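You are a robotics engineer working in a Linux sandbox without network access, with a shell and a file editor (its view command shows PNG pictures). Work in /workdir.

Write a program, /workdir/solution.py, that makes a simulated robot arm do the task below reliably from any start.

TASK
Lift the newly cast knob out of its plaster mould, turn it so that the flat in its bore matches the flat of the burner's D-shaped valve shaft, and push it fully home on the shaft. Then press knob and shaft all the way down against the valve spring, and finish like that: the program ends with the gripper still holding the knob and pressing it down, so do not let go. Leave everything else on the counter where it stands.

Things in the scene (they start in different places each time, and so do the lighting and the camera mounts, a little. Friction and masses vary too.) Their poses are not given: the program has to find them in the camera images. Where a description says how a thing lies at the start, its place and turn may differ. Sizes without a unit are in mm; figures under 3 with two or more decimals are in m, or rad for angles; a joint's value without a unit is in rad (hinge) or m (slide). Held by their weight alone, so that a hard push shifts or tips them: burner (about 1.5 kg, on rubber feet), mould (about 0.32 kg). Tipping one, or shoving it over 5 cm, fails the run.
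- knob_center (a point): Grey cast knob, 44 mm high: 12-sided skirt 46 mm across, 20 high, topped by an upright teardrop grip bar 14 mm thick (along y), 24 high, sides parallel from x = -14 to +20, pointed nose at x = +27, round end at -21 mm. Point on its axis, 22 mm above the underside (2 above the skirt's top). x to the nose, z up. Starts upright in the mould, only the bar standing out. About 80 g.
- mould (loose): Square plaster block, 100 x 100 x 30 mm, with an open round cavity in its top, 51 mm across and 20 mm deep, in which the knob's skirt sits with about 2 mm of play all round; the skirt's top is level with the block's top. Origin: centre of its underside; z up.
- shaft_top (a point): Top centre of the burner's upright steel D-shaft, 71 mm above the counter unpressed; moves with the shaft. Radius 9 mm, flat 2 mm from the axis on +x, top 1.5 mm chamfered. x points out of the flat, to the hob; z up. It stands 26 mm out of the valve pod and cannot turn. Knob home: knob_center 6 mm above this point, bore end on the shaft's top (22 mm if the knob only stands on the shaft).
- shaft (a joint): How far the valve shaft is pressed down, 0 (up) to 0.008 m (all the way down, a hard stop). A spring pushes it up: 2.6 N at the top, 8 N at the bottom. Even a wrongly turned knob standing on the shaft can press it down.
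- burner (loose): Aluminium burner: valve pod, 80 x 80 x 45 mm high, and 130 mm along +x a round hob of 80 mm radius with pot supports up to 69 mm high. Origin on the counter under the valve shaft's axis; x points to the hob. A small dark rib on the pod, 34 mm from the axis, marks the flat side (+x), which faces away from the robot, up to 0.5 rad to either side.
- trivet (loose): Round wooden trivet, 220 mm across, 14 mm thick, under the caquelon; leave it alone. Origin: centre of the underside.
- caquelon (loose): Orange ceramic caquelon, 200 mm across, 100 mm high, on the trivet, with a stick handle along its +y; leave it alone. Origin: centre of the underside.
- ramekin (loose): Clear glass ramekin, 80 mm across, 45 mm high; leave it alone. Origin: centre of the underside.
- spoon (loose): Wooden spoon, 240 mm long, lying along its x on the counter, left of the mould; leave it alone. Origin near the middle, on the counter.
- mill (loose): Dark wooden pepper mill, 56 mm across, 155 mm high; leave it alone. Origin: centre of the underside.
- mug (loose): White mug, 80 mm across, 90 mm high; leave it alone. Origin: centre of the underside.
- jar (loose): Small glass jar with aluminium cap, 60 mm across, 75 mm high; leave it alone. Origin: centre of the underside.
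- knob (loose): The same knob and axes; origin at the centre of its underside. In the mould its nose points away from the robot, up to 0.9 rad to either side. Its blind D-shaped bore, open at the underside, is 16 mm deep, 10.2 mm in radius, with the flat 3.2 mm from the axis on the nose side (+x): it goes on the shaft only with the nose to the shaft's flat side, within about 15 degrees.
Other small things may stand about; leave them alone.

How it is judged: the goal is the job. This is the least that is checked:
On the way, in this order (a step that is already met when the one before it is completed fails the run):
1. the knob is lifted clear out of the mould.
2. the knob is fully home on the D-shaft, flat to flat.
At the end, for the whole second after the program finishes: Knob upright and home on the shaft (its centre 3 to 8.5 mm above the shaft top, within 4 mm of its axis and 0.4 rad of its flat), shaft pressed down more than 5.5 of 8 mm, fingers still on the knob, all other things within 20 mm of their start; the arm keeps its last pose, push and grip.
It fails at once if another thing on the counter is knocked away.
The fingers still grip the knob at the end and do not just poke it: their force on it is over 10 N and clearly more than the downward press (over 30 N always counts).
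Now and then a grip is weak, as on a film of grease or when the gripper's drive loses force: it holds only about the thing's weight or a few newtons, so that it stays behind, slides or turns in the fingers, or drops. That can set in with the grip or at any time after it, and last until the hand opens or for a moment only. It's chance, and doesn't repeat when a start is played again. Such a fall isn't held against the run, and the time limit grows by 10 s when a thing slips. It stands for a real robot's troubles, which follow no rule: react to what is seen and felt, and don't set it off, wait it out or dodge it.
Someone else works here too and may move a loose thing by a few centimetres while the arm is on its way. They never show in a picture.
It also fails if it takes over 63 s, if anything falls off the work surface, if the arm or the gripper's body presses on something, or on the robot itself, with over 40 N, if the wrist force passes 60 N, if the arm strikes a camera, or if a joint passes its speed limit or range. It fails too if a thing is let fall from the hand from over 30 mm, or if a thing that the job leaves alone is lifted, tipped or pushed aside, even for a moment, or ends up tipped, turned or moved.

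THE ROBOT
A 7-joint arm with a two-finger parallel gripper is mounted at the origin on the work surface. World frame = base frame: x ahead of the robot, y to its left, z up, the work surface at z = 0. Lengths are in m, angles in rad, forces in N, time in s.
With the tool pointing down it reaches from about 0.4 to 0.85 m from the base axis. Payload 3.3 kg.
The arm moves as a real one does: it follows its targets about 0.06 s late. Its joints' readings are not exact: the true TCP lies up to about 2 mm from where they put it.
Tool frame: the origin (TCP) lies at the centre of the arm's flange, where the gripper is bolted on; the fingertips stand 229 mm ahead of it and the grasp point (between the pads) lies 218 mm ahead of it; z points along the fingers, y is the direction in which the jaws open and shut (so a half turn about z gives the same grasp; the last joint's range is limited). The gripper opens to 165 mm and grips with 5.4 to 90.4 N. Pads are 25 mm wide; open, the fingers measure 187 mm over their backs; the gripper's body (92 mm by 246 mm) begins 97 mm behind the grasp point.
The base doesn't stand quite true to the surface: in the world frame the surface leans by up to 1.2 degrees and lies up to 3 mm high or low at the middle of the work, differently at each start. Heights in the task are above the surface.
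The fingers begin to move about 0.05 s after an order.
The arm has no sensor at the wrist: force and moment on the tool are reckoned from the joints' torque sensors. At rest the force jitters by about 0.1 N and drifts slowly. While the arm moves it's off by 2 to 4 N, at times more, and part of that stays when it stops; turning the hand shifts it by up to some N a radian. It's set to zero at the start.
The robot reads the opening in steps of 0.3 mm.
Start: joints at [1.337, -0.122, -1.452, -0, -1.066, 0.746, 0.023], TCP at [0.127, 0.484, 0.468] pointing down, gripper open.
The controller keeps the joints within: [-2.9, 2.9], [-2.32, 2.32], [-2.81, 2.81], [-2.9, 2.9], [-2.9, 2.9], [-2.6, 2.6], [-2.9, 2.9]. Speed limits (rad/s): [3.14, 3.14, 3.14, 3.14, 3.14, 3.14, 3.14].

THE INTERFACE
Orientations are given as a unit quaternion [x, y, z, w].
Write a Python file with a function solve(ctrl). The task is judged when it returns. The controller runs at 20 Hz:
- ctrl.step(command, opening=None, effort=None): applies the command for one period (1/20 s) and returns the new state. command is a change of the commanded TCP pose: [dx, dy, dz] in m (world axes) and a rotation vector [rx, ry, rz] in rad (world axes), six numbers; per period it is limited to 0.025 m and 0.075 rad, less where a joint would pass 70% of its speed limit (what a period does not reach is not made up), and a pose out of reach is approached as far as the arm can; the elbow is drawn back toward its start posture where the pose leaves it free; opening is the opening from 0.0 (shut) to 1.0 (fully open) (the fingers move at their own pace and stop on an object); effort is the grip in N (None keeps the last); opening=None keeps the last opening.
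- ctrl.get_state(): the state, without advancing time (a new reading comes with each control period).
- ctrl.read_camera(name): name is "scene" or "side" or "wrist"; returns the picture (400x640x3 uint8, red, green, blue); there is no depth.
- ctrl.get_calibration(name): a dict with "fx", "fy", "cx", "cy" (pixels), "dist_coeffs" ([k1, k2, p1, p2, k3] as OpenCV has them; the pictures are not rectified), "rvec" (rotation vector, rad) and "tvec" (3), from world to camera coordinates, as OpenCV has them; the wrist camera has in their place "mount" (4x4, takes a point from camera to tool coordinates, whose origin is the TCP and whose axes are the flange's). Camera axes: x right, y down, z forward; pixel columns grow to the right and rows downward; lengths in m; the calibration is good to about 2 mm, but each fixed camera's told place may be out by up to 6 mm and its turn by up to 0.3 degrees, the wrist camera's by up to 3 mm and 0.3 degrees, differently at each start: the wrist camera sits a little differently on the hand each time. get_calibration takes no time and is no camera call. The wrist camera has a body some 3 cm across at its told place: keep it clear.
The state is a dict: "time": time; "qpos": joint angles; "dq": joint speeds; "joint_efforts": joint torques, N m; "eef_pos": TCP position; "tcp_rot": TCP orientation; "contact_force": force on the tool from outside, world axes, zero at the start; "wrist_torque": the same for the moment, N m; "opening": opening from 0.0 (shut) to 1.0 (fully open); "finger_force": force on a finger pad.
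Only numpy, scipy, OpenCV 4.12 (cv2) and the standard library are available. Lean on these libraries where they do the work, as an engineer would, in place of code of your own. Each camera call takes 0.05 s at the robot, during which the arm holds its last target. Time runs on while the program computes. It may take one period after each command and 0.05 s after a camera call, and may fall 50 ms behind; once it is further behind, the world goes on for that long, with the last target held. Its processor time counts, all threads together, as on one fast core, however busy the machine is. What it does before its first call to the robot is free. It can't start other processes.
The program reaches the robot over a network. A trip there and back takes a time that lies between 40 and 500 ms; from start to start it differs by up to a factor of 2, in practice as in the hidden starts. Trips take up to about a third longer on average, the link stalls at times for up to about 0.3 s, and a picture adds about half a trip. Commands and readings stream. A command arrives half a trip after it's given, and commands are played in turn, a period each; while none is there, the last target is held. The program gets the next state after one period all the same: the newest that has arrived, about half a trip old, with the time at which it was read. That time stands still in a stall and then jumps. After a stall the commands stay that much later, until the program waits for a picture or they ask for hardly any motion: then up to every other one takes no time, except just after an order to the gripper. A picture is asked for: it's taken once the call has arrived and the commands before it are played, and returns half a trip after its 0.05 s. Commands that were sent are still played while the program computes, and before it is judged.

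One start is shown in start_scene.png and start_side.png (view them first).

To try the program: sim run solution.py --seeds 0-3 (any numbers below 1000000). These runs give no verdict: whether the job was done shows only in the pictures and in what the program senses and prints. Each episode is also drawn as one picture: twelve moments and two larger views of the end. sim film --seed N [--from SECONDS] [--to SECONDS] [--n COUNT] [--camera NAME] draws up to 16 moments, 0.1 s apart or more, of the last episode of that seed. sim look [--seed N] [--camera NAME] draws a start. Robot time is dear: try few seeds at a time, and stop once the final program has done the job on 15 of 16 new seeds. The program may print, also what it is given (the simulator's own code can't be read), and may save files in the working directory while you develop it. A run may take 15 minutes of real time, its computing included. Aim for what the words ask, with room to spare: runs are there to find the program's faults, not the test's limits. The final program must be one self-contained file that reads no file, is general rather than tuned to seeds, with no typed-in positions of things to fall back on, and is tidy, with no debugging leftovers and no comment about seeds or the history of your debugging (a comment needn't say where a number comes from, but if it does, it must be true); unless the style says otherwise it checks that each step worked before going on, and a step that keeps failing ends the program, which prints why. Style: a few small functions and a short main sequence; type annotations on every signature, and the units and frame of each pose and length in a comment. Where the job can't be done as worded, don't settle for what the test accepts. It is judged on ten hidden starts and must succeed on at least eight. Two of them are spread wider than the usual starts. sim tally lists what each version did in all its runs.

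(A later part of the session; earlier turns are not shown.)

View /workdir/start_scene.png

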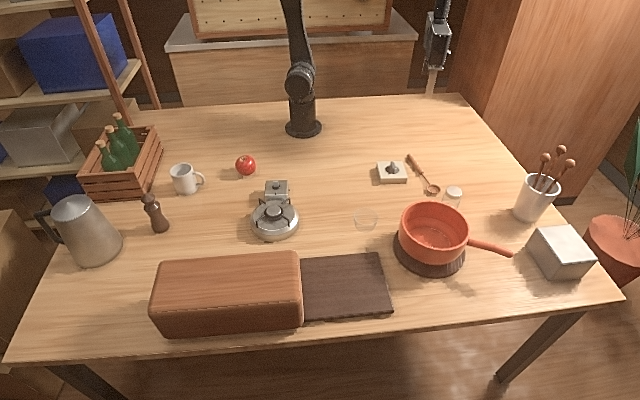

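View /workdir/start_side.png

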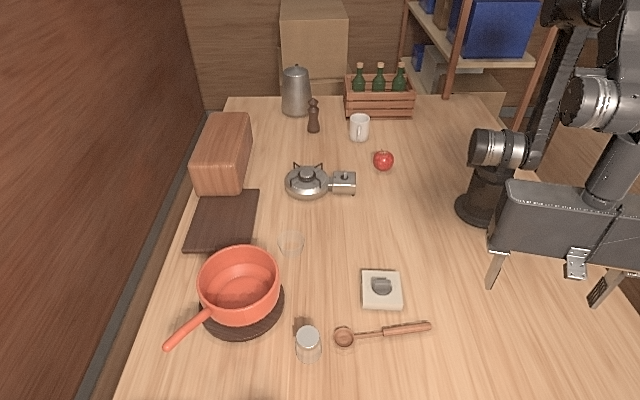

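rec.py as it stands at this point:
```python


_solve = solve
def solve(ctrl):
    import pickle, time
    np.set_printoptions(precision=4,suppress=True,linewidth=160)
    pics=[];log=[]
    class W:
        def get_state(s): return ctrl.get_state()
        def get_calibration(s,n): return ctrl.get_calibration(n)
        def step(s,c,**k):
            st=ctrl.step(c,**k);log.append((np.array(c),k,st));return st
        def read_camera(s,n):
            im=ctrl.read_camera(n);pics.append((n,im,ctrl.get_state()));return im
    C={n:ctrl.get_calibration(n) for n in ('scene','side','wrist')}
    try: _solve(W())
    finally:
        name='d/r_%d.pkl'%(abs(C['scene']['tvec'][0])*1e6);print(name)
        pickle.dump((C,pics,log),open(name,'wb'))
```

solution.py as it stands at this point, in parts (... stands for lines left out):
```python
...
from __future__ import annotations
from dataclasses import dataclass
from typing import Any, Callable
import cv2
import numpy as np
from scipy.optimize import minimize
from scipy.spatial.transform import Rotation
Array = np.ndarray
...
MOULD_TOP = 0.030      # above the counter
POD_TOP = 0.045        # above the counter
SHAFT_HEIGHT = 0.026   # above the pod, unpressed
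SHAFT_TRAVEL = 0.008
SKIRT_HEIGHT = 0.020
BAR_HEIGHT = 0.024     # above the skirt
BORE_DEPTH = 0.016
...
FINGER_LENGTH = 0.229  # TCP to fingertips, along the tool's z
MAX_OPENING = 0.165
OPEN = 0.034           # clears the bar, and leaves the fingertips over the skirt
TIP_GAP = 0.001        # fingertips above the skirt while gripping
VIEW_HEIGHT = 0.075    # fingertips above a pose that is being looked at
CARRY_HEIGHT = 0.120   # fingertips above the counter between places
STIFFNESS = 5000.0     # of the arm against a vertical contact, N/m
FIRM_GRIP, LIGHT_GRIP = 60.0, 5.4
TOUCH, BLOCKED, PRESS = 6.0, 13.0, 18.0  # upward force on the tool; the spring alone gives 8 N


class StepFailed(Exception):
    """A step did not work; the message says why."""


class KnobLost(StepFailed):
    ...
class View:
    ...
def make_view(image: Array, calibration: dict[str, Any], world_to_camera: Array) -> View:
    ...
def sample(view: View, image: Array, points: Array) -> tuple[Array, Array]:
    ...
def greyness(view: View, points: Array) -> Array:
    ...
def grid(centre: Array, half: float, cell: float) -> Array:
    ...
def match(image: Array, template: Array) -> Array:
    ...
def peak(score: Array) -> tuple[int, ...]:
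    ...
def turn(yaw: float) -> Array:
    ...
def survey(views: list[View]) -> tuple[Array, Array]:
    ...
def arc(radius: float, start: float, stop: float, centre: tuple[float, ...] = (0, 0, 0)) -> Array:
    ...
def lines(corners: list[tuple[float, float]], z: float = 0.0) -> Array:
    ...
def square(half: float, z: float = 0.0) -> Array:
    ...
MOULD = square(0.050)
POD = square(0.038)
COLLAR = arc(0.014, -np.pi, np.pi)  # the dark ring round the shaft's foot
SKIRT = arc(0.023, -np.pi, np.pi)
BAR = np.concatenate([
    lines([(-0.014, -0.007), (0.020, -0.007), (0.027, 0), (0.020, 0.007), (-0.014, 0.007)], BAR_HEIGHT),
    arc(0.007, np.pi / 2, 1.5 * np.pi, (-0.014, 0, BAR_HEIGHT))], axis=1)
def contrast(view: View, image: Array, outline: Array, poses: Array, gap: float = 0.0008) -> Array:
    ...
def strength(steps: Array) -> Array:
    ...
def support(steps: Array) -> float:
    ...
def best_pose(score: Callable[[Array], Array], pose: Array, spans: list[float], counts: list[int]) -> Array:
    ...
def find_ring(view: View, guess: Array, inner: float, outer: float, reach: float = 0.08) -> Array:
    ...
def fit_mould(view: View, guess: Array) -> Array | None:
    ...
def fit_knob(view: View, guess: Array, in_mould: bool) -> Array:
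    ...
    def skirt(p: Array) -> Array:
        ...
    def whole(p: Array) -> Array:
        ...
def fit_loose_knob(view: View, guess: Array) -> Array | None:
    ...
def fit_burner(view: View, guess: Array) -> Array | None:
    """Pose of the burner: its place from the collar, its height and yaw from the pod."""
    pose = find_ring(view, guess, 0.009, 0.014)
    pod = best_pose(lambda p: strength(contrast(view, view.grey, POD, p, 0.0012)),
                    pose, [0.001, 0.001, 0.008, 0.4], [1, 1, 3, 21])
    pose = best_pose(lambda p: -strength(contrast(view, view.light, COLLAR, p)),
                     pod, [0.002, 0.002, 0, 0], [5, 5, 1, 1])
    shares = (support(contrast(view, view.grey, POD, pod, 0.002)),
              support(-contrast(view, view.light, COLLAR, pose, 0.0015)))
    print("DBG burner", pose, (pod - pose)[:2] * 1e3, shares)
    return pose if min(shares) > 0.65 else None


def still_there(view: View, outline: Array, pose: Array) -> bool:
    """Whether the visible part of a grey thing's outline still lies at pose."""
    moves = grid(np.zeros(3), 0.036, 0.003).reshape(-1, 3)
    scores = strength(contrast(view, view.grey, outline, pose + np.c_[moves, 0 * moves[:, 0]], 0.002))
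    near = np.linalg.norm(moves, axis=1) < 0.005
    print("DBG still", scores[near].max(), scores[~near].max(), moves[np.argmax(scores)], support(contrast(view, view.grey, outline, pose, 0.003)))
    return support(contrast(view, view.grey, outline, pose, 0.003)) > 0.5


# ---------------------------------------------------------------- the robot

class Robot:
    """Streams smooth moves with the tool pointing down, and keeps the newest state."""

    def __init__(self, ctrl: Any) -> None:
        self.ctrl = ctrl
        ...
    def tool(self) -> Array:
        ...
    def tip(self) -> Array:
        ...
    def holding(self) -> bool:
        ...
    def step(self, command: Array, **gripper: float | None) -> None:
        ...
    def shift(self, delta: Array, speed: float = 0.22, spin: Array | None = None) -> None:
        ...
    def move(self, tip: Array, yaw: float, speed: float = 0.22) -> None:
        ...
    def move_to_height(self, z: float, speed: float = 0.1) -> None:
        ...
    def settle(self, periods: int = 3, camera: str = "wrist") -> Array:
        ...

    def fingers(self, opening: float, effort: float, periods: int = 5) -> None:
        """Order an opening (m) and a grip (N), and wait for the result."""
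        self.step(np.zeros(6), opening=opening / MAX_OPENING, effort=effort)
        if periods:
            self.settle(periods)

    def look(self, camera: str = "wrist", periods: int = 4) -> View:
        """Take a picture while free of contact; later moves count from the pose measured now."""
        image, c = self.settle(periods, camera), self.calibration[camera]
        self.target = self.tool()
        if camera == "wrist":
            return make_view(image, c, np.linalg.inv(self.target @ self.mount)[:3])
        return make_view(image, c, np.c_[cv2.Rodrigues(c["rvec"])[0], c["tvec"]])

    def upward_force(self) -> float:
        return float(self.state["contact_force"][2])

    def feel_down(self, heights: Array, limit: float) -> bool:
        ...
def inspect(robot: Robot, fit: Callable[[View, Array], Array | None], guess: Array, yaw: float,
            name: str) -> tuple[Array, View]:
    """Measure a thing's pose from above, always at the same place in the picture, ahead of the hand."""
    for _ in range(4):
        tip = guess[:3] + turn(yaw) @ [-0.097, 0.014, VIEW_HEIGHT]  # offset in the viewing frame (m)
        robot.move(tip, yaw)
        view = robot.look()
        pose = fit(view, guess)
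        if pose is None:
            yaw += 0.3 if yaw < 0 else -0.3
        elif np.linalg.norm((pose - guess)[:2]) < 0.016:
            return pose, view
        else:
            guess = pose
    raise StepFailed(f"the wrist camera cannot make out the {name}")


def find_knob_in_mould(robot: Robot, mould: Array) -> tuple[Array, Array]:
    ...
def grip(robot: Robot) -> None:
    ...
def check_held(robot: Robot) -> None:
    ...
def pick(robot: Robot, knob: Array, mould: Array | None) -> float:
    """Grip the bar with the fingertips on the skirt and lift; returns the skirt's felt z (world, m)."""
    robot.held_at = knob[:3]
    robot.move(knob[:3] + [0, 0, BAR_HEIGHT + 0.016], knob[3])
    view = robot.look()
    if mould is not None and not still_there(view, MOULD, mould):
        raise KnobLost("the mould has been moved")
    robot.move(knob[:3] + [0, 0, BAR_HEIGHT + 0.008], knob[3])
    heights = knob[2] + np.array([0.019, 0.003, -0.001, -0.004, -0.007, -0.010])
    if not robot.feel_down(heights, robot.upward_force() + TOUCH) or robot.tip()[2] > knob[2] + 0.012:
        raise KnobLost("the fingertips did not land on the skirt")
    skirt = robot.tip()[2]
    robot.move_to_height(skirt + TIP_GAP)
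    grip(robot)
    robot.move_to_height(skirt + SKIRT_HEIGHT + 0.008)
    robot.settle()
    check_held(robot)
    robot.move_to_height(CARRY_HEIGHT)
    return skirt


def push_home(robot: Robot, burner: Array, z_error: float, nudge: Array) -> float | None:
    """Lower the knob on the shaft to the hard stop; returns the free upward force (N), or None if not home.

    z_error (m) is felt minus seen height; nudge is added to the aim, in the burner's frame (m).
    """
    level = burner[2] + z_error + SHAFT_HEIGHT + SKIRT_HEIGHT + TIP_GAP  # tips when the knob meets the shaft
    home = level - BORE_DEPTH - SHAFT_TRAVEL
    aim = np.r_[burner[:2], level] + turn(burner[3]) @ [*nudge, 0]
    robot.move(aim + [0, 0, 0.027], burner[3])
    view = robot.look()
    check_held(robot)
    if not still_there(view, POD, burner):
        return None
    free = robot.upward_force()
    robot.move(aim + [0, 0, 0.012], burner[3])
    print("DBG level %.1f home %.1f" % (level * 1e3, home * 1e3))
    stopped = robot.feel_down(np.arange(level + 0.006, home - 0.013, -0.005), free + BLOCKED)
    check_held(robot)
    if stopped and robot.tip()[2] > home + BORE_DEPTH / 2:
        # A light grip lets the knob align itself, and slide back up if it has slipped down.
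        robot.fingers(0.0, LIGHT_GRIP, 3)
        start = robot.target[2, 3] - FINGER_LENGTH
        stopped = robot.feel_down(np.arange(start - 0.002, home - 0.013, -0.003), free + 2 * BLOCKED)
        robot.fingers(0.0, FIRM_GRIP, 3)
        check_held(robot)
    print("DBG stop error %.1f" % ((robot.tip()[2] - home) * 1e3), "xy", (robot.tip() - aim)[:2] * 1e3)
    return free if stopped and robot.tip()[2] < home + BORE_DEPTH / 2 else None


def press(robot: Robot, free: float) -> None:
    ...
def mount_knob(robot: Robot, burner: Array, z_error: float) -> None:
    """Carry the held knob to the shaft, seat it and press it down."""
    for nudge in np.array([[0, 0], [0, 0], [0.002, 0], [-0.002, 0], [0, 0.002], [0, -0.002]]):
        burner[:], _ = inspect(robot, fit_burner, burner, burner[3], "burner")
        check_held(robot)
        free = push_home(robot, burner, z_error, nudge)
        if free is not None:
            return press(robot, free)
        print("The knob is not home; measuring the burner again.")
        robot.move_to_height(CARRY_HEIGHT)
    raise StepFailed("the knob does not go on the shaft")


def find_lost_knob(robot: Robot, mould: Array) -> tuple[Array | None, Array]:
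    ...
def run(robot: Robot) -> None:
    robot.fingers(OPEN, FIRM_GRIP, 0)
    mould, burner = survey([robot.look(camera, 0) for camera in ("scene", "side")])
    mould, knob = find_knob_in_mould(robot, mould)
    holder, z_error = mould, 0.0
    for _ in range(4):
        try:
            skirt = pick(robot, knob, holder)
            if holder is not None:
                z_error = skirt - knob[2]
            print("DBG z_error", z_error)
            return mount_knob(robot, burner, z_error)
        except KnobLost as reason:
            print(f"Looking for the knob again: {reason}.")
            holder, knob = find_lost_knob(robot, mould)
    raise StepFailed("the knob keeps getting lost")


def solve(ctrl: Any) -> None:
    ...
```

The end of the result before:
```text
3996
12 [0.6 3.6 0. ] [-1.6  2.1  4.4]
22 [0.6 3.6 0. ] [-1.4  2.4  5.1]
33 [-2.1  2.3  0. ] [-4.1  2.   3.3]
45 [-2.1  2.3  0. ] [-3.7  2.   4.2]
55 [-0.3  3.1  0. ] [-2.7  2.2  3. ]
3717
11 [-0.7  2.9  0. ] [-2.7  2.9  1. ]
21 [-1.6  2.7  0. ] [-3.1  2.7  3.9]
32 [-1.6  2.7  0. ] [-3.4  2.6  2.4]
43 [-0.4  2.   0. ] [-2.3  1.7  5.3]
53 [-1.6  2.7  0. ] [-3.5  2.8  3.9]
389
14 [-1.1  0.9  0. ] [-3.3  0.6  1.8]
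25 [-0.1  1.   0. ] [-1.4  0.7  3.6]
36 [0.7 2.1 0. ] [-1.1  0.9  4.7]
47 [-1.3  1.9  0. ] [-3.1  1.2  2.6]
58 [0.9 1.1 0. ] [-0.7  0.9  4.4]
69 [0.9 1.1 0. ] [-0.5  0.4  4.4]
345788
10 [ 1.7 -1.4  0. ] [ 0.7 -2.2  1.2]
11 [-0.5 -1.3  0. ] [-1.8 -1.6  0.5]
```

```bash
cd /workdir; python3 - <<'E'
s=open('solution.py').read()
def rep(a,b):
    global s
    assert s.count(a)==1,a
    s=s.replace(a,b)
rep('''    """Pose of the burner: its place from the collar, its height and yaw from the pod."""''','''    """Pose of the burner: place from the collar, yaw from the pod, height from the apparent size of both."""''')
rep('''    pose = best_pose(lambda p: -strength(contrast(view, view.light, COLLAR, p)),
                     pod, [0.002, 0.002, 0, 0], [5, 5, 1, 1])
''','''
    def collar(p: Array) -> Array:
        return -strength(contrast(view, view.light, COLLAR, p, 0.0005))

    ring = best_pose(collar, pod, [0.002, 0.002, 0.008, 0], [5, 5, 3, 1])
    pose = best_pose(collar, (pod + ring) / 2, [0.001, 0.001, 0, 0], [3, 3, 1, 1])
''')
rep('''(pod - pose)[:2] * 1e3, shares)''','''(pod - pose)[:3] * 1e3, np.array(shares))''')
a=s.index('def still_there');b=s.index('# ---------------------------------------------------------------- the robot')
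s=s[:a]+'''def mould_unmoved(view: View, mould: Array) -> bool:
    """Whether the edges that show beside the hand fit the pose mould about as well as any place near it."""
    moves = grid(np.zeros(3), 0.036, 0.003).reshape(-1, 3)
    scores = strength(contrast(view, view.grey, MOULD, mould + np.c_[moves, 0 * moves[:, 0]], 0.002))
    print("DBG still", scores[np.linalg.norm(moves, axis=1) < 0.004].max() / scores.max())
    return scores[np.linalg.norm(moves, axis=1) < 0.004].max() > 0.9 * scores.max()


def burner_unmoved(view: View, burner: Array) -> bool:
    """Whether the hob's dark ring, which shows while the hand hides the pod, agrees with the pose burner."""
    hob = burner + np.r_[turn(burner[3]) @ [0.130, 0, 0.008], 0]
    print("DBG hob", (find_ring(view, hob, 0.024, 0.031, 0.02) - hob)[:2] * 1e3)
    return np.linalg.norm(find_ring(view, hob, 0.024, 0.031, 0.02) - hob) < 0.008


'''+s[b:]
rep('still_there(view, MOULD, mould)','mould_unmoved(view, mould)')
rep('still_there(view, POD, burner)','burner_unmoved(view, burner)')
rep('''periods: int = 4) -> View:
        """Take a picture while free of contact; later moves count from the pose measured now."""
        image, c = self.settle(periods, camera), self.calibration[camera]
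        self.target = self.tool()
        if camera == "wrist":
            return make_view(image, c, np.linalg.inv(self.target @ self.mount)[:3])''','''periods: int = 10) -> View:
        """Take a picture at rest and free of contact, and draw the target's record toward the measured pose."""
        image, c = self.settle(periods, camera), self.calibration[camera]
        tool = self.tool()
        self.target[:3, :3] = Rotation.from_matrix([self.target[:3, :3], tool[:3, :3]]).mean().as_matrix()
        self.target[:3, 3] = (self.target[:3, 3] + tool[:3, 3]) / 2
        if camera == "wrist":
            return make_view(image, c, np.linalg.inv(tool @ self.mount)[:3])''')
rep('''    view = robot.look()
    if mould is not None''','''    view = robot.look(periods=6)
    if mould is not None''')
rep('''    view = robot.look()
    check_held(robot)''','''    view = robot.look(periods=6)
    check_held(robot)''')
rep('''    robot.move_to_height(skirt + SKIRT_HEIGHT + 0.008)
    robot.settle()
    check_held(robot)
    robot.move_to_height(CARRY_HEIGHT)
''','''    robot.move_to_height(CARRY_HEIGHT)
    robot.settle(0)
    print("DBG lifted", robot.state["finger_force"])
    check_held(robot)
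''')
rep("home - 0.013, -0.005), free + BLOCKED","home - 0.013, -0.004), free + BLOCKED")
rep("free + 2 * BLOCKED)","free + SLIDE)")
rep("TOUCH, BLOCKED, PRESS = 6.0, 13.0, 18.0 ","TOUCH, BLOCKED, PRESS, SLIDE = 6.0, 13.0, 18.0, 23.0 ")
rep("                z_error = skirt - knob[2]","                mould, z_error = holder, skirt - knob[2]")
open('solution.py','w').write(s)
r=open('rec.py').read()
r=r.replace("    try: _solve(W())\n","""    try:
        _solve(W());t=ctrl.get_state()['time']
        for i in range(24): st=ctrl.step(np.zeros(6))
        print('END',round(t,1),st['contact_force'],round(st['finger_force'],1),st['eef_pos'])
""")
open('rec.py','w').write(r)
E
cat solution.py rec.py > dev.py; sim run dev.py --seeds 7-12 > o.txt; grep -v -e ring o.txt
```

```text
seed 7: ran (30.07 s)
  peaks (forces smoothed over 0.04 s; joint_speed as a share of its limit): {'wrist_N': 27.52, 'joint_speed': 0.57}
  printed:
    DBG survey 0.9402173 0.74653184
    DBG mould [0.3267 0.3084 0.0359 0.2536] 1.0
    DBG knob [0.3272 0.3085 0.0359 0.0264] [0.5447 0.1778] [1.3768] [3.6776]
    DBG mould [0.3263 0.309  0.0361 0.2579] 1.0
    DBG knob [0.3271 0.3094 0.0361 0.0231] [0.7767 0.4827] [1.45] [3.8357]
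    DBG e [-0.0006  0.    ]
    DBG still 1.0
    DBG  feel 8.7 s cmd 55.0 at 54.8 [-0.  -3.8  1.1] lim 8.1 grip 0.0 34.1
    DBG  feel 9.6 s cmd 39.0 at 39.3 [-1.8 -1.3  1.4] lim 8.1 grip 0.0 34.1
    DBG  feel 10.3 s cmd 35.0 at 35.4 [-1.  -1.9 -0.1] lim 8.1 grip 0.0 34.1
    DBG  feel 11.2 s cmd 32.0 at 35.0 [-2.7 -3.6 14.3] lim 8.1 grip 7.2 34.1
    DBG grip 62.4063679543724 13.797930283224401
    DBG lifted 61.30652231233853
    DBG z_error -0.0010045944131479162
    DBG burner [ 0.4775 -0.1422  0.0454 -0.2739] [ 0.2789  0.6127 -0.7485] [0.9934 1.    ]
    DBG hob [0. 0.]
    DBG level 91.4 home 67.4
    DBG  feel 19.0 s cmd 97.4 at 97.9 [-0.6 -3.3 -0.4] lim 12.1 grip 61.2 13.8
    DBG  feel 19.7 s cmd 93.4 at 93.5 [-1.  -2.2 -2.1] lim 12.1 grip 61.2 13.8
    DBG  feel 20.5 s cmd 89.4 at 89.8 [-0.2 -2.3 -0. ] lim 12.1 grip 61.2 13.8
    DBG  feel 21.2 s cmd 85.4 at 85.5 [-2.4 -3.5  0.5] lim 12.1 grip 61.2 13.8
    DBG  feel 22.0 s cmd 81.4 at 81.8 [-0.  -2.6 -0.8] lim 12.1 grip 61.2 13.8
    DBG  feel 22.8 s cmd 77.4 at 77.5 [-0.2 -2.1 -0.4] lim 12.1 grip 61.3 13.8
    DBG  feel 23.5 s cmd 73.4 at 74.1 [-0.5 -2.  -0.1] lim 12.1 grip 61.3 13.8
    DBG  feel 24.3 s cmd 69.4 at 70.0 [-2.7 -2.   3. ] lim 12.1 grip 61.5 13.8
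    DBG  feel 25.0 s cmd 65.4 at 66.2 [ 0.6 -2.   9.4] lim 12.1 grip 61.6 13.8
    DBG  feel 25.8 s cmd 61.4 at 65.8 [-4.4 -0.5 30.4] lim 12.1 grip 62.1 13.8
    DBG stop error -1.6 xy [ 0.4122 -0.3756]
    DBG press 31.4 grip 62.1 z 65.8 [-4.3611 -0.5271 30.4486]
    DBG press 26.7 grip 62.0 z 65.9 [-4.1432 -0.5659 25.7653]
    DBG press 19.2 grip 61.8 z 66.0 [-2.2837 -1.2545 18.271 ]
    Done: the knob is home and held down on the valve's hard stop.
    END 27.3 [-2.1385 -1.5016 18.4986] 61.8 [ 0.4776 -0.1424  0.295 ]
    d/r_24798.pkl
seed 8: ran (29.61 s)
  peaks (forces smoothed over 0.04 s; joint_speed as a share of its limit): {'wrist_N': 17.92, 'joint_speed': 0.59}; upsets: ['burner was moved 16 mm at 3.5 s']
  printed:
    DBG survey 0.8634245 0.8289142
    DBG mould [ 0.4586  0.1725  0.031  -0.1069] 1.0
    DBG knob [ 0.4582  0.1733  0.031  -0.3603] [-0.3625  0.7301] [1.8478] [3.9341]
    DBG mould [ 0.4572  0.1727  0.0313 -0.108 ] 1.0
    DBG knob [ 0.4571  0.1733  0.0313 -0.3522] [-0.1426  0.581 ] [1.7163] [3.8745]
    DBG e [-0.0004  0.0009]
    DBG still 1.0
    DBG  feel 9.6 s cmd 50.2 at 50.4 [-2.2 10.2 -1.3] lim 6.3 grip 0.0 34.1
    DBG  feel 10.6 s cmd 34.2 at 33.8 [-0.2  7.  -0.5] lim 6.3 grip 0.0 34.1
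    DBG  feel 11.4 s cmd 30.2 at 30.9 [-0.3  9.4 -1.6] lim 6.3 grip 0.0 34.1
    DBG  feel 12.2 s cmd 27.2 at 30.3 [-4.   7.9 16.6] lim 6.3 grip 8.8 34.1
    DBG grip 65.30931616007365 13.797930283224401
    DBG lifted 62.80692262138473
    DBG z_error -0.0009115339305533626
    DBG burner [ 0.4744 -0.0346  0.046   0.2764] [-0.5374  0.2817  0.5836] [0.9671 1.    ]
    DBG burner [ 0.4746 -0.0351  0.0455  0.2692] [0.0018 0.4745 2.7861] [0.9671 1.    ]
    DBG hob [0. 3.]
    DBG level 91.6 home 67.6
    DBG  feel 20.5 s cmd 97.6 at 97.6 [-2.   3.1 -1.4] lim 12.3 grip 62.8 13.8
    DBG  feel 21.3 s cmd 93.6 at 93.5 [-1.8  4.1 -1.2] lim 12.3 grip 62.8 13.8
    DBG  feel 22.1 s cmd 89.6 at 89.6 [-1.9  4.8 -0. ] lim 12.3 grip 62.8 13.8
    DBG  feel 22.9 s cmd 85.6 at 85.4 [-2.6  4.2  0.5] lim 12.3 grip 62.8 13.8
    DBG  feel 23.7 s cmd 81.6 at 81.7 [-2.2  4.2 -1.4] lim 12.3 grip 62.8 13.8
    DBG  feel 24.4 s cmd 77.6 at 77.5 [-2.5  5.2 -1.5] lim 12.3 grip 62.8 13.8
    DBG  feel 25.2 s cmd 73.6 at 74.1 [0.3 6.7 2.4] lim 12.3 grip 63.1 13.8
    DBG  feel 26.0 s cmd 69.6 at 69.8 [-1.3  5.5  4.9] lim 12.3 grip 63.3 13.8
    DBG  feel 26.8 s cmd 65.6 at 67.7 [-3.1  6.2 16.5] lim 12.3 grip 64.4 13.8
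    DBG stop error 0.1 xy [0.897  0.1797]
    DBG press 17.2 grip 64.4 z 67.7 [-3.1459  6.1567 16.5207]
    Done: the knob is home and held down on the valve's hard stop.
    END 26.8 [-3.0989  6.2375 16.7304] 64.4 [ 0.475  -0.035   0.2967]
    d/r_19448.pkl
seed 9: ran (32.07 s, 0.05 s of it while the program computed)
  peaks (forces smoothed over 0.04 s; joint_speed as a share of its limit): {'wrist_N': 23.85, 'joint_speed': 0.49}; upsets: ['burner was moved 22 mm at 17.1 s']
  printed:
    DBG survey 0.9222713 0.8237308
    DBG mould [0.4836 0.2495 0.0296 0.3294] 1.0
    DBG knob [ 0.4836  0.2495  0.0296 -0.1002] [-0.03   -0.0421] [1.0451] [2.9854]
    DBG mould [0.4808 0.2474 0.0299 0.3333] 1.0
    DBG knob [ 0.4808  0.2474  0.0299 -0.104 ] [-0.0115 -0.0014] [1.0859] [3.1102]
    DBG e [0.0009 0.0026]
    DBG still 1.0
    DBG  feel 8.8 s cmd 48.7 at 48.9 [-3.4 -0.7 -0.7] lim 3.8 grip 0.0 34.1
    DBG  feel 9.6 s cmd 32.7 at 32.8 [-2.6 -2.2 -1.9] lim 3.8 grip 0.0 34.1
    DBG  feel 10.2 s cmd 28.7 at 29.6 [-3.2 -1.7 -3. ] lim 3.8 grip 0.0 34.1
    DBG  feel 10.9 s cmd 25.7 at 28.6 [-5.8 -2.9 11.8] lim 3.8 grip 6.9 34.1
    DBG grip 4.415214975160779 14.079520697167757
    DBG grip 24.086039983212686 13.797930283224401
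    DBG grip 59.868755111965584 13.797930283224401
    DBG lifted 59.86901941236283
    DBG z_error -0.0011559995114978662
    DBG burner [ 0.4308 -0.1325  0.0481  0.2838] [ 0.0644 -0.1033  0.0447] [0.9764 1.    ]
    DBG burner [ 0.4308 -0.1325  0.0474  0.2746] [-0.2902 -0.0509  0.5537] [0.9868 1.    ]
    DBG hob [1. 0.]
    DBG level 93.3 home 69.3
    DBG  feel 22.1 s cmd 99.3 at 99.4 [-1.9 -1.  -3.2] lim 9.5 grip 59.9 13.8
    DBG  feel 22.8 s cmd 95.3 at 95.3 [-1.9 -3.  -1.8] lim 9.5 grip 59.9 13.8
    DBG  feel 23.4 s cmd 91.3 at 91.2 [-3.1 -1.3 -2.4] lim 9.5 grip 59.9 13.8
    DBG  feel 24.1 s cmd 87.3 at 87.2 [-4.5 -2.9 -0.9] lim 9.5 grip 59.9 13.8
    DBG  feel 24.8 s cmd 83.3 at 83.1 [-4.1 -2.8 -0.8] lim 9.5 grip 59.9 13.8
    DBG  feel 25.4 s cmd 79.3 at 79.1 [-5.2 -1.4 -0.1] lim 9.5 grip 59.9 13.8
    DBG  feel 26.1 s cmd 75.3 at 75.6 [-8.3 -2.7  0.5] lim 9.5 grip 59.9 13.8
    DBG  feel 26.8 s cmd 71.3 at 71.6 [-8.  -1.7  3.3] lim 9.5 grip 59.9 13.8
    DBG  feel 27.4 s cmd 67.3 at 70.4 [-11.4   0.1  21.9] lim 9.5 grip 59.9 13.8
    DBG stop error 1.1 xy [0.6211 0.1811]
    DBG press 25.4 grip 59.9 z 70.4 [-11.4001   0.0863  21.9111]
    DBG press 25.3 grip 59.9 z 70.4 [-11.4893  -0.1642  21.7655]
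    DBG press 22.2 grip 59.9 z 70.4 [-10.8777  -0.0059  18.6896]
    DBG press 18.6 grip 59.9 z 70.5 [-9.7906 -0.3625 15.1333]
    Done: the knob is home and held down on the valve's hard stop.
    END 29.3 [-9.9384 -0.6877 15.0353] 59.9 [ 0.4312 -0.1322  0.2995]
    d/r_47379.pkl
seed 10: ran (28.79 s, 0.1 s of it while the program computed)
  peaks (forces smoothed over 0.04 s; joint_speed as a share of its limit): {'wrist_N': 29.66, 'joint_speed': 0.53}
  printed:
    DBG survey 0.83005875 0.76507944
    DBG mould [0.4582 0.1572 0.033  0.2668] 1.0
    DBG knob [0.4583 0.1582 0.033  0.1079] [0.1602 1.0397] [1.602] [3.8648]
    DBG mould [0.4588 0.1598 0.0331 0.2706] 1.0
    DBG knob [0.459  0.161  0.0331 0.0995] [0.1971 1.1413] [1.8591] [4.1997]
    DBG e [-0.0019 -0.0011]
    DBG still 1.0
    DBG  feel 9.3 s cmd 52.1 at 52.3 [ 0.6 -1.1 -0.5] lim 7.1 grip 0.0 34.1
    DBG  feel 10.1 s cmd 36.1 at 35.9 [-0.9  1.4  0.7] lim 7.1 grip 0.0 34.1
    DBG  feel 10.8 s cmd 32.1 at 34.5 [-1.4  0.7  8. ] lim 7.1 grip 4.3 34.1
    DBG grip 60.581443033013045 13.797930283224401
    DBG lifted 60.581509874386654
    DBG z_error 0.0014420785648560641
    DBG burner [ 0.4339 -0.2528  0.0455 -0.3541] [ 0.1769  0.6975 -1.8314] [0.9868 1.    ]
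    DBG hob [0. 0.]
    DBG level 93.9 home 69.9
    DBG  feel 18.3 s cmd 99.9 at 100.4 [ 0.4  1.1 -1.1] lim 12.1 grip 60.6 13.8
    DBG  feel 19.0 s cmd 95.9 at 95.9 [-0.3 -0.  -1.1] lim 12.1 grip 60.6 13.8
    DBG  feel 19.7 s cmd 91.9 at 92.2 [ 0.8 -0.3 -1.2] lim 12.1 grip 60.6 13.8
    DBG  feel 20.4 s cmd 87.9 at 88.0 [2.4 1.2 0.6] lim 12.1 grip 60.6 13.8
    DBG  feel 21.1 s cmd 83.9 at 84.2 [ 2.2  0.2 -1. ] lim 12.1 grip 60.6 13.8
    DBG  feel 21.8 s cmd 79.9 at 80.0 [0.9 0.7 1.1] lim 12.1 grip 60.6 13.8
    DBG  feel 22.6 s cmd 75.9 at 76.5 [0.7 2.2 2.5] lim 12.1 grip 60.7 13.8
    DBG  feel 23.3 s cmd 71.9 at 72.4 [0.2 2.3 4.3] lim 12.1 grip 60.7 13.8
    DBG  feel 24.0 s cmd 67.9 at 69.0 [ 0.3  3.2 10.6] lim 12.1 grip 61.0 13.8
    DBG  feel 24.7 s cmd 63.9 at 68.6 [-3.2  4.9 28.6] lim 12.1 grip 61.7 13.8
    DBG stop error -1.3 xy [ 0.072  -0.6996]
    DBG press 29.5 grip 61.7 z 68.6 [-3.1768  4.8616 28.5755]
    DBG press 26.9 grip 61.6 z 68.7 [-3.0783  5.0546 25.995 ]
    DBG press 20.0 grip 61.3 z 68.8 [-2.3104  3.8846 19.1058]
    Done: the knob is home and held down on the valve's hard stop.
    END 26.0 [-2.0891  3.7678 18.9176] 61.3 [ 0.4337 -0.2533  0.2978]
    d/r_7307.pkl
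seed 11: ran (25.06 s)
  peaks (forces smoothed over 0.04 s; joint_speed as a share of its limit): {'wrist_N': 17.58, 'joint_speed': 0.49}
  printed:
    DBG survey 0.9184912 0.8149326
    DBG mould [ 0.4043  0.3505  0.0222 -0.3034] 1.0
    DBG knob [ 0.4051  0.3511  0.0222 -0.2873] [0.8622 0.6201] [1.4434] [3.6837]
    DBG mould [ 0.3997  0.3523  0.0233 -0.3   ] 1.0
    DBG knob [ 0.4008  0.3528  0.0233 -0.2923] [1.1453 0.5015] [1.5604] [3.8248]
    DBG e [-0.0023  0.0029]
    DBG still 1.0
    DBG  feel 8.1 s cmd 41.7 at 41.8 [-0.7  0.9  1.8] lim 6.0 grip 0.0 34.1
    DBG  feel 9.0 s cmd 25.7 at 25.4 [-2.1  0.4  1.4] lim 6.0 grip 0.0 34.1
    DBG  feel 9.6 s cmd 21.7 at 23.8 [-2.7  0.9 10. ] lim 6.0 grip 3.8 34.1
    DBG grip 64.86744346687601 13.797930283224401
    DBG lifted 64.52687010794534
    DBG z_error 0.0011062516098455863
    DBG burner [ 0.3964 -0.185   0.0396 -0.4769] [0.3366 0.3824 0.3314] [0.9868 1.    ]
    DBG hob [2. 0.]
    DBG level 87.7 home 63.7
    DBG  feel 17.2 s cmd 93.7 at 94.3 [-1.1  0.4 -0. ] lim 12.3 grip 64.5 13.8
    DBG  feel 17.9 s cmd 89.7 at 89.7 [ 0.7  2.3 -0.2] lim 12.3 grip 64.5 13.8
    DBG  feel 18.5 s cmd 85.7 at 86.0 [-1.   1.7  0.6] lim 12.3 grip 64.5 13.8
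    DBG  feel 19.1 s cmd 81.7 at 81.8 [-2.3  0.8  1.2] lim 12.3 grip 64.5 13.8
    DBG  feel 19.8 s cmd 77.7 at 77.9 [-0.9 -0.3  0.7] lim 12.3 grip 64.5 13.8
    DBG  feel 20.5 s cmd 73.7 at 73.9 [-1.3  1.9 -1. ] lim 12.3 grip 64.5 13.8
    DBG  feel 21.1 s cmd 69.7 at 70.5 [-3.1  1.1  4.5] lim 12.3 grip 64.7 13.8
    DBG  feel 21.7 s cmd 65.7 at 66.4 [-1.6  1.2  7.1] lim 12.3 grip 64.9 13.8
    DBG  feel 22.3 s cmd 61.7 at 64.6 [-1.6  1.8 19.1] lim 12.3 grip 65.5 13.8
    DBG stop error 0.9 xy [ 0.4789 -0.2832]
    DBG press 19.8 grip 65.5 z 64.6 [-1.5585  1.8485 19.051 ]
    Done: the knob is home and held down on the valve's hard stop.
    END 22.3 [-1.6809  1.741  19.1327] 65.5 [ 0.3967 -0.1851  0.2936]
    d/r_38051.pkl
seed 12: ran (29.41 s)
  peaks (forces smoothed over 0.04 s; joint_speed as a share of its limit): {'wrist_N': 15.47, 'joint_speed': 0.5}
  printed:
    DBG survey 0.9337385 0.8036309
    DBG mould [ 0.4535  0.2544  0.0301 -0.314 ] 1.0
    DBG knob [ 0.4549  0.255   0.0301 -0.2425] [1.3138 0.6042] [1.5288] [3.4321]
    DBG mould [ 0.4537  0.2528  0.0295 -0.3177] 1.0
    DBG knob [ 0.4543  0.2538  0.0295 -0.2612] [0.671 0.996] [1.3756] [3.4413]
    DBG e [0.001  0.0005]
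    DBG still 1.0
    DBG  feel 9.8 s cmd 48.8 at 48.9 [-2.7  1.2  1. ] lim 5.4 grip 0.0 34.1
    DBG  feel 10.8 s cmd 32.8 at 32.5 [-2.4 -0.1  0.9] lim 5.4 grip 0.0 34.1
    DBG  feel 11.8 s cmd 28.8 at 29.4 [-1.5  2.2  2.3] lim 5.4 grip 0.0 34.1
    DBG  feel 12.6 s cmd 25.8 at 27.6 [-1.4  1.6  7.5] lim 5.4 grip 3.7 34.1
    DBG grip 66.17953156396197 13.797930283224401
    DBG lifted 64.84119438266077
    DBG z_error -0.0022288315456727367
    DBG burner [ 0.4679  0.0276  0.0462 -0.3265] [-0.1378 -0.1853  1.7272] [0.9803 1.    ]
    DBG hob [3. 0.]
    DBG level 91.0 home 67.0
    DBG  feel 19.7 s cmd 97.0 at 97.5 [-1.   2.5 -0.3] lim 12.2 grip 64.8 13.8
    DBG  feel 20.5 s cmd 93.0 at 92.9 [-0.1  2.6  0.5] lim 12.2 grip 64.8 13.8
    DBG  feel 21.4 s cmd 89.0 at 89.4 [-0.8  1.9 -0.1] lim 12.2 grip 64.8 13.8
    DBG  feel 22.3 s cmd 85.0 at 84.9 [-0.5  2.9 -0.3] lim 12.2 grip 64.8 13.8
    DBG  feel 23.1 s cmd 81.0 at 81.4 [-2.2  2.2  0.1] lim 12.2 grip 64.8 13.8
    DBG  feel 24.0 s cmd 77.0 at 76.9 [ 0.9  3.  -2.2] lim 12.2 grip 64.8 13.8
    DBG  feel 24.8 s cmd 73.0 at 73.8 [0.1 3.  3. ] lim 12.2 grip 65.0 13.8
    DBG  feel 25.7 s cmd 69.0 at 69.5 [-0.8  2.1  4.7] lim 12.2 grip 65.1 13.8
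    DBG  feel 26.6 s cmd 65.0 at 67.1 [-0.5 -0.6 16.1] lim 12.2 grip 65.5 13.8
    DBG stop error 0.1 xy [ 0.2175 -0.198 ]
    DBG press 16.9 grip 65.5 z 67.1 [-0.5023 -0.62   16.0923]
    Done: the knob is home and held down on the valve's hard stop.
    END 26.6 [-0.787  -0.2881 15.5526] 65.5 [0.4681 0.0275 0.2961]
    d/r_28432.pkl
seed 7 drawn, picture: /workdir/pics/film_15_7.png
seed 8 drawn, picture: /workdir/pics/film_15_8.png
seed 9 drawn, picture: /workdir/pics/film_15_9.png
seed 10 drawn, picture: /workdir/pics/film_15_10.png
seed 11 drawn, picture: /workdir/pics/film_15_11.png
seed 12 drawn, picture: /workdir/pics/film_15_12.png
6 run
```

```bash
cd /workdir; python3 -c "
import pickle,numpy as np
for f,a,b in (('47379',10.8,14.5),('389',9.5,12.2)):
  C,P,L=pickle.load(open(f'd/r_{f}.pkl','rb'))
  ev=[(s['time'],k,s) for c,k,s in L]+[(p[2]['time'],'pic',p[2]) for p in P]
  for t,k,s in sorted(ev,key=lambda e:e[0]):
    if a<t<b: print(round(t,2),k,round(s['opening']*165,1),round(s['finger_force'],1),s['contact_force'].round(1))
"
```

View /workdir/pics/film_15_9.png

```text
10.92 pic 34.1 6.9 [-5.8 -2.9 11.8]
10.97 {} 34.1 6.9 [-5.8 -3.  11.8]
11.02 {} 34.1 6.9 [-5.6 -2.8 11.9]
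11.02 {} 34.1 6.9 [-5.6 -2.8 11.9]
11.07 {'opening': 0.0, 'effort': 60.0} 34.1 6.9 [-5.7 -2.9 11.6]
11.14 {} 34.1 6.9 [-5.9 -2.8 12. ]
11.2 {} 34.1 6.9 [-5.4 -3.2 11.8]
11.25 {} 34.1 5.3 [-5.3 -3.   8.6]
11.31 {} 34.1 3.7 [-4.6 -2.4  5.9]
11.36 {} 32.1 3.7 [-4.3 -4.6  4.8]
11.72 pic 14.1 4.4 [-2.9 -3.1  3.2]
11.78 {'opening': 0.20606060606060606, 'effort': 60.0} 14.1 3.6 [-3.5 -3.1  3.1]
11.81 {} 14.1 3.4 [-3.3 -2.7  2.9]
11.86 {} 14.1 3.3 [-3.5 -3.2  2.8]
11.93 {} 14.1 3.1 [-3.5 -4.   2.8]
11.97 {} 14.1 3.1 [-3.5 -3.9  2.8]
12.03 {} 16.9 3.3 [-3.6 -2.6  3.1]
12.49 pic 34.1 3.5 [-2.7  1.4  5.5]
12.53 {'opening': 0.0, 'effort': 60.0} 34.1 3.5 [-2.7  1.5  5.3]
12.57 {} 34.1 3.5 [-2.5  1.6  5.5]
12.65 {} 34.1 3.5 [-2.7  1.3  5.3]
12.7 {} 34.1 3.5 [-2.6  1.3  5.5]
12.73 {} 34.1 3.5 [-2.6  1.2  5.4]
12.79 {} 32.9 3.7 [-3.4 -1.3  5.7]
13.16 pic 13.8 24.1 [-2.3 -5.1  4.4]
13.22 {'opening': 0.20606060606060606, 'effort': 60.0} 13.8 22.9 [-2.1 -5.6  4. ]
13.27 {} 13.8 22.8 [-1.9 -5.4  3.2]
13.33 {} 13.8 22.6 [-1.9 -5.3  1.9]
13.38 {} 13.8 22.6 [-2.4 -5.5  0.9]
13.43 {} 13.8 22.7 [-2.3 -5.   0.3]
13.47 {} 16.9 1.2 [-3.6 -2.1 -0.2]
13.82 pic 34.1 0.0 [-3.5 -3.1 -2.5]
13.88 {'opening': 0.0, 'effort': 60.0} 34.1 0.0 [-3.  -2.7 -2.8]
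13.95 {} 34.1 0.0 [-3.1 -3.  -2.3]
14.0 {} 34.1 0.0 [-2.9 -2.8 -2.4]
14.05 {} 34.1 0.0 [-2.8 -2.9 -2.9]
14.08 {} 34.1 0.0 [-2.7 -2.8 -2.8]
14.14 {} 28.2 0.0 [-3.  -3.5 -2.5]
14.49 pic 13.8 59.9 [-1.9 -4.  -3.5]
9.58 pic 34.1 6.8 [-0.6 -7.1 14.4]
9.65 {} 34.1 6.8 [-0.8 -6.9 14.3]
9.68 {} 34.1 6.8 [-0.8 -6.9 14.5]
9.73 {} 34.1 6.8 [-1.  -7.  14.2]
9.79 {'opening': 0.0, 'effort': 60.0} 34.1 6.8 [-0.8 -7.3 14.3]
9.81 {} 34.1 6.8 [-0.7 -6.9 14.5]
9.9 {} 34.1 5.5 [-0.3 -6.5 11.8]
9.95 {} 34.1 4.6 [ 0.2 -6.   9.7]
9.97 {} 34.1 4.6 [ 0.2 -5.7  9.8]
10.0 {} 34.1 4.6 [ 0.2 -5.7  9.6]
10.42 pic 14.1 6.2 [ 1.3 -4.2 10.4]
10.47 {'opening': 0.20606060606060606, 'effort': 60.0} 14.1 6.0 [ 1.4 -4.  10.2]
10.48 {} 14.1 6.0 [ 1.5 -4.  10.3]
10.48 {} 14.1 6.0 [ 1.5 -4.  10.3]
10.58 {} 14.1 5.8 [ 1.4 -4.  10.4]
10.63 {} 14.1 5.8 [ 1.4 -4.  10.3]
10.72 {} 14.1 5.8 [ 1.2 -4.1 10.6]
11.14 pic 33.8 6.8 [-0.7 -9.9 13.1]
11.19 {'opening': 0.0, 'effort': 60.0} 33.8 6.8 [-1.  -9.9 13.2]
11.26 {} 33.8 6.8 [-0.7 -9.7 13.2]
11.31 {} 33.8 6.8 [-0.4 -9.8 13.1]
11.36 {} 33.8 6.8 [-0.7 -9.9 13.2]
11.41 {} 32.1 5.9 [ 0.8 -8.2 12.1]
11.46 {} 23.4 4.3 [-0.3 -0.4  9.8]
11.82 pic 13.8 62.7 [ 1.3 -2.5  8.4]
11.88 {} 13.8 62.7 [ 1.4 -2.5  8.4]
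11.92 {} 13.8 62.7 [ 1.4 -2.6  8.6]
11.97 {} 13.8 62.7 [ 1.2 -2.4  8.5]
12.03 {} 13.8 62.7 [ 1.3 -2.5  8.4]
12.07 {} 13.8 62.7 [ 1.  -2.5  7.7]
12.12 {} 13.8 62.1 [ 2.3 -2.9 -1.6]
12.17 {} 13.8 62.1 [ 1.4 -3.9 -3.2]
```

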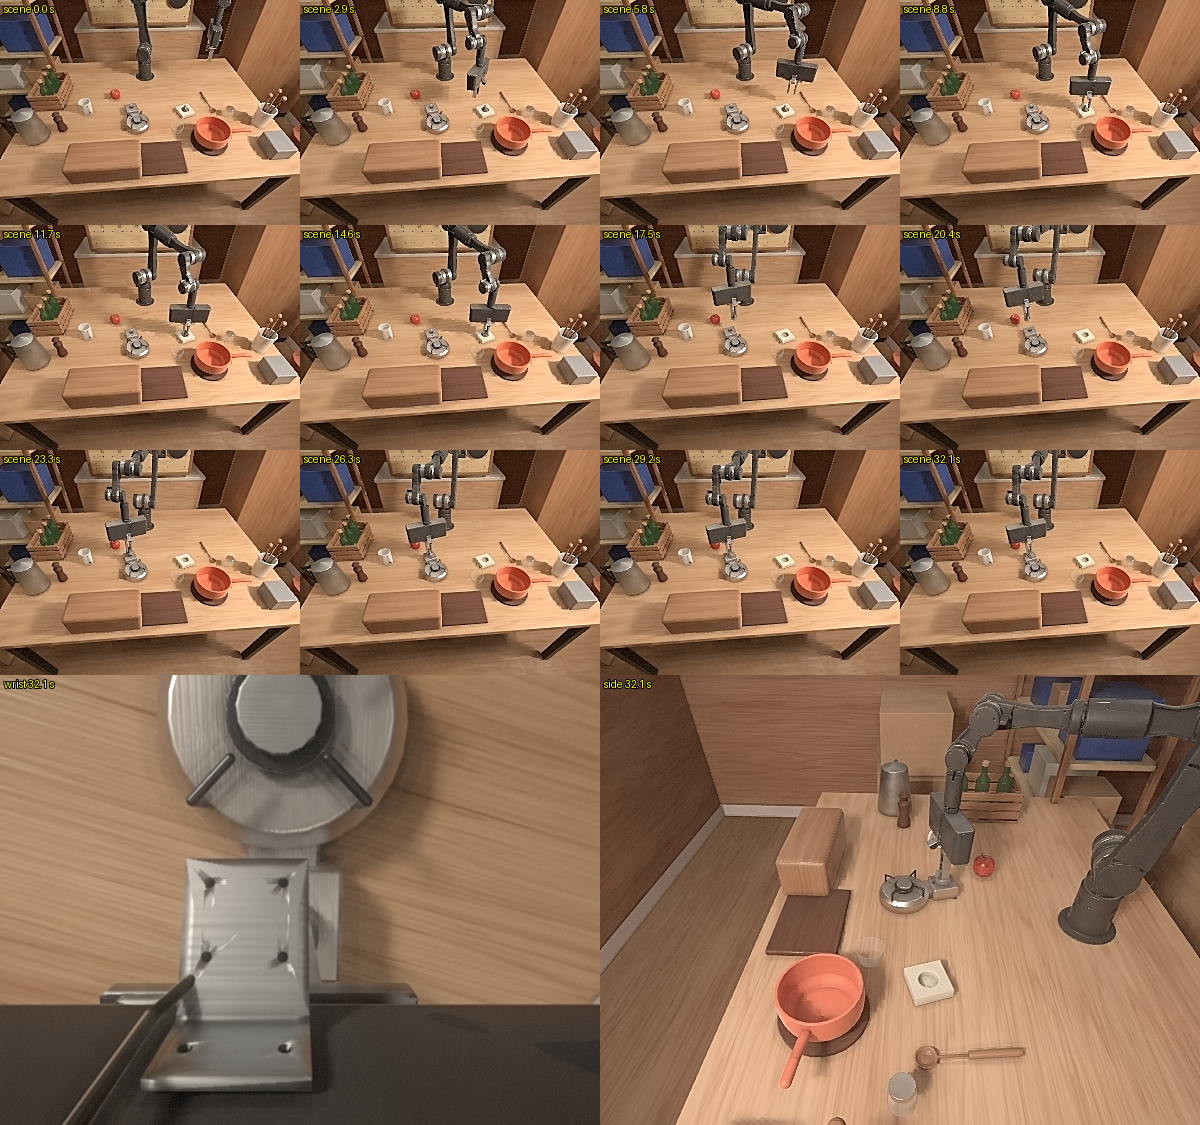

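```bash
cd /workdir; cat > drop.py <<'E'


_step = Robot.step
def step(self, command, **g):
    if not hasattr(self,'n'):
        self.n=0; self.when=[4,9,18,32,45,60][int(abs(self.calibration['scene']['tvec'][0])*1e6)%6]; print('DROP at step',self.when)
    if self.n or (self.holding() and self.state['finger_force']>40 and command[2]>0): self.n+=1
    if self.n==self.when: g=dict(opening=0.1,effort=60); print('DROP',self.state['time'],self.tip())
    if self.n==self.when+4: g=dict(opening=0.)
    _step(self,command,**g)
Robot.step=step
E
cat solution.py drop.py rec.py > dev.py; sim run dev.py --seeds 7-10 > o.txt; grep -v -e feel o.txt
```

```text
seed 7: ran (39.95 s)
  peaks (forces smoothed over 0.04 s; joint_speed as a share of its limit): {'wrist_N': 21.98, 'joint_speed': 0.57}
  printed:
    DROP at step 4
    DBG survey 0.9402173 0.74653184
    DBG ring 0.77715933
    DBG mould [0.3267 0.3084 0.0359 0.2536] 1.0
    DBG knob [0.3272 0.3085 0.0359 0.0264] [0.5447 0.1778] [1.3768] [3.6776]
    DBG ring 0.8158976
    DBG mould [0.3263 0.309  0.0361 0.2579] 1.0
    DBG knob [0.3271 0.3094 0.0361 0.0231] [0.7767 0.4827] [1.45] [3.8357]
    DBG e [-0.0006  0.    ]
    DBG still 1.0
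    DBG grip 62.4063679543724 13.797930283224401
    DROP 12.4333 [0.3274 0.3083 0.0351]
    DBG lifted 0.0
    Looking for the knob again: the knob slipped out of the fingers.
    DBG ring 0.83614373
    DBG mould [0.3275 0.3062 0.036  0.2364] 1.0
    DBG knob [0.3264 0.3066 0.036  0.0363] [-1.1238  0.381 ] [0.5879] [2.7847]
    DBG still 1.0
    DBG grip 61.7057323359586 13.797930283224401
    DBG lifted 60.9199007271321
    DBG z_error -0.0010575972612348883
    DBG ring 0.80148476
    DBG burner [ 0.4775 -0.1421  0.0463 -0.2776] [ 0.4795  0.9195 -0.8611] [0.9934 1.    ]
    DBG ring 0.66043437
    DBG hob [0. 1.]
    DBG ring 0.66043437
    DBG level 92.3 home 68.3
    DBG stop error -2.3 xy [ 0.3258 -0.2933]
    DBG press 24.5 grip 61.5 z 66.0 [-1.7247 -2.2941 22.8294]
    DBG press 24.4 grip 61.5 z 65.9 [-1.8663 -2.4224 22.7097]
    DBG press 21.7 grip 61.4 z 66.0 [-0.9061 -2.88   20.0701]
    DBG press 19.0 grip 61.4 z 66.1 [-0.5393 -2.9554 17.3751]
    Done: the knob is home and held down on the valve's hard stop.
    END 37.2 [-0.5788 -2.9767 17.3378] 61.4 [ 0.4776 -0.1423  0.295 ]
    d/r_24798.pkl
seed 8: ran (41.14 s)
  peaks (forces smoothed over 0.04 s; joint_speed as a share of its limit): {'wrist_N': 18.09, 'joint_speed': 0.59}; upsets: ['burner was moved 16 mm at 3.5 s']
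  printed:
    DROP at step 18
    DBG survey 0.8634245 0.8289142
    DBG ring 0.7173942
    DBG mould [ 0.4586  0.1725  0.031  -0.1069] 1.0
    DBG knob [ 0.4582  0.1733  0.031  -0.3603] [-0.3625  0.7301] [1.8478] [3.9341]
    DBG ring 0.7556308
    DBG mould [ 0.4572  0.1727  0.0313 -0.108 ] 1.0
    DBG knob [ 0.4571  0.1733  0.0313 -0.3522] [-0.1426  0.581 ] [1.7163] [3.8745]
    DBG e [-0.0004  0.0009]
    DBG still 1.0
    DBG grip 65.30931616007365 13.797930283224401
    DROP 13.9083 [0.4576 0.1733 0.08  ]
    DBG lifted 0.0
    DBG z_error -0.0009115339305533626
    DBG ring 0.78068644
    DBG burner [ 0.4745 -0.0345  0.0456  0.2777] [-0.5982  0.2331  0.7907] [0.9671 1.    ]
    DBG ring 0.8030971
    DBG burner [ 0.4748 -0.0352  0.0452  0.2715] [-0.0709  0.5913  2.8646] [0.9671 1.    ]
    Looking for the knob again: the knob slipped out of the fingers.
    DBG ring 0.72522336
    DBG mould [ 0.4583  0.1745  0.0312 -0.1053] 1.0
    DBG knob [ 0.4582  0.1732  0.0312 -0.0067] [-0.1493 -1.272 ] [1.2622] [3.4878]
    DBG still 1.0
    DBG grip 63.12439312056085 13.797930283224401
    DBG lifted 61.79089487741521
    DBG z_error -0.0009360126365216027
    DBG ring 0.8004798
    DBG burner [ 0.4742 -0.0347  0.046   0.2816] [0.2715 0.7671 3.3893] [0.9803 1.    ]
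    DBG ring 0.62575763
    DBG hob [1. 1.]
    DBG ring 0.62575763
    DBG level 92.1 home 68.1
    DBG stop error -0.4 xy [0.5672 0.2059]
    DBG press 19.1 grip 63.0 z 67.7 [-3.2702  6.0052 15.6842]
    Done: the knob is home and held down on the valve's hard stop.
    END 38.3 [-3.3178  6.135  16.0547] 63.0 [ 0.4744 -0.0345  0.2967]
    d/r_19448.pkl
seed 9: ran (26.57 s, 0.05 s of it while the program computed)
  peaks (forces smoothed over 0.04 s; joint_speed as a share of its limit): {'wrist_N': 13.98, 'joint_speed': 0.5}; upsets: ['burner was moved 22 mm at 14.4 s']
  printed:
    DROP at step 32
    DBG survey 0.9222713 0.8237308
    DBG ring 0.78713065
    DBG mould [0.4836 0.2495 0.0296 0.3294] 1.0
    DBG knob [ 0.4836  0.2495  0.0296 -0.1002] [-0.03   -0.0421] [1.0451] [2.9854]
    DBG ring 0.7741046
    DBG mould [0.4808 0.2474 0.0299 0.3333] 1.0
    DBG knob [ 0.4808  0.2474  0.0299 -0.104 ] [-0.0115 -0.0014] [1.0859] [3.1102]
    DBG e [0.0009 0.0026]
    DBG still 1.0
    DBG grip 63.93455592291275 13.797930283224401
    DBG lifted 62.54131838162892
    DBG z_error -0.0011559995114978662
    DROP 13.725 [0.4769 0.2341 0.1212]
    DBG ring 0.78712094
    DBG burner [ 0.4307 -0.1325  0.0479  0.2837] [ 0.3668 -0.1921  0.753 ] [0.9843 1.    ]
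    DBG ring 0.7876663
    DBG burner [ 0.4308 -0.1326  0.047   0.2741] [-0.2272  0.024   1.0248] [0.9868 1.    ]
    Looking for the knob again: the knob slipped out of the fingers.
    DBG ring 0.64911795
    DBG knob [ 0.4849  0.2524  0.0305 -1.0738] [ 0.2521 -1.4754] [0.9015] [2.1853]
    DBG ring 0.6413687
    DBG knob [0.4864 0.2526 0.0272 2.3159] [ 1.6765 -1.2524] [0.8377] [2.1463]
    DBG ring 0.6505754
    DBG knob [ 0.4855  0.2522  0.0295 -1.1352] [ 1.8243 -1.5798] [0.9265] [2.2086]
    DBG ring 0.6384437
    DBG knob [0.4862 0.2522 0.0284 2.3007] [ 1.486  -1.5895] [0.8369] [2.1759]
    Stopped: the wrist camera cannot make out the dropped knob.
    END 23.9 [-3.7195 -2.9432 -2.0798] 0.0 [0.3733 0.2299 0.334 ]
    d/r_47379.pkl
seed 10: stopped at 21.37 s: the force at the wrist passed 60 N (21.37 s)
  peaks (forces smoothed over 0.04 s; joint_speed as a share of its limit): {'wrist_N': 60.23, 'joint_speed': 0.53}
  printed:
    DROP at step 60
    DBG survey 0.83005875 0.76507944
    DBG ring 0.7081677
    DBG mould [0.4582 0.1571 0.033  0.2673] 1.0
    DBG knob [0.4583 0.1581 0.033  0.1058] [0.1753 1.0373] [1.633] [3.9098]
    DBG ring 0.75204766
    DBG mould [0.4587 0.1598 0.0331 0.2725] 1.0
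    DBG knob [0.4589 0.1609 0.0331 0.1034] [0.2131 1.1435] [1.8197] [4.1691]
    DBG e [-0.0019 -0.0011]
    DBG still 1.0
    DBG grip 61.69858213541794 13.797930283224401
    DBG lifted 61.77708826344695
    DBG z_error 0.0014159941304628665
    DROP 15.125 [ 0.3313 -0.211   0.1201]
    DBG ring 0.81223935
    DBG burner [ 0.4337 -0.2527  0.0453 -0.354 ] [ 0.2292  0.5653 -1.7556] [0.9868 1.    ]
    Looking for the knob again: the knob slipped out of the fingers.
    DBG ring 0.45950255
    DBG knob [ 0.3373 -0.2214  0.0198 -0.7777] [1.0116 1.4423] [1.101] [2.9083]
    d/r_7307.pkl
seed 7 drawn, picture: /workdir/pics/film_19_7.png
seed 8 drawn, picture: /workdir/pics/film_19_8.png
seed 9 drawn, picture: /workdir/pics/film_19_9.png
seed 10 drawn, picture: /workdir/pics/film_19_10.png
4 run
```

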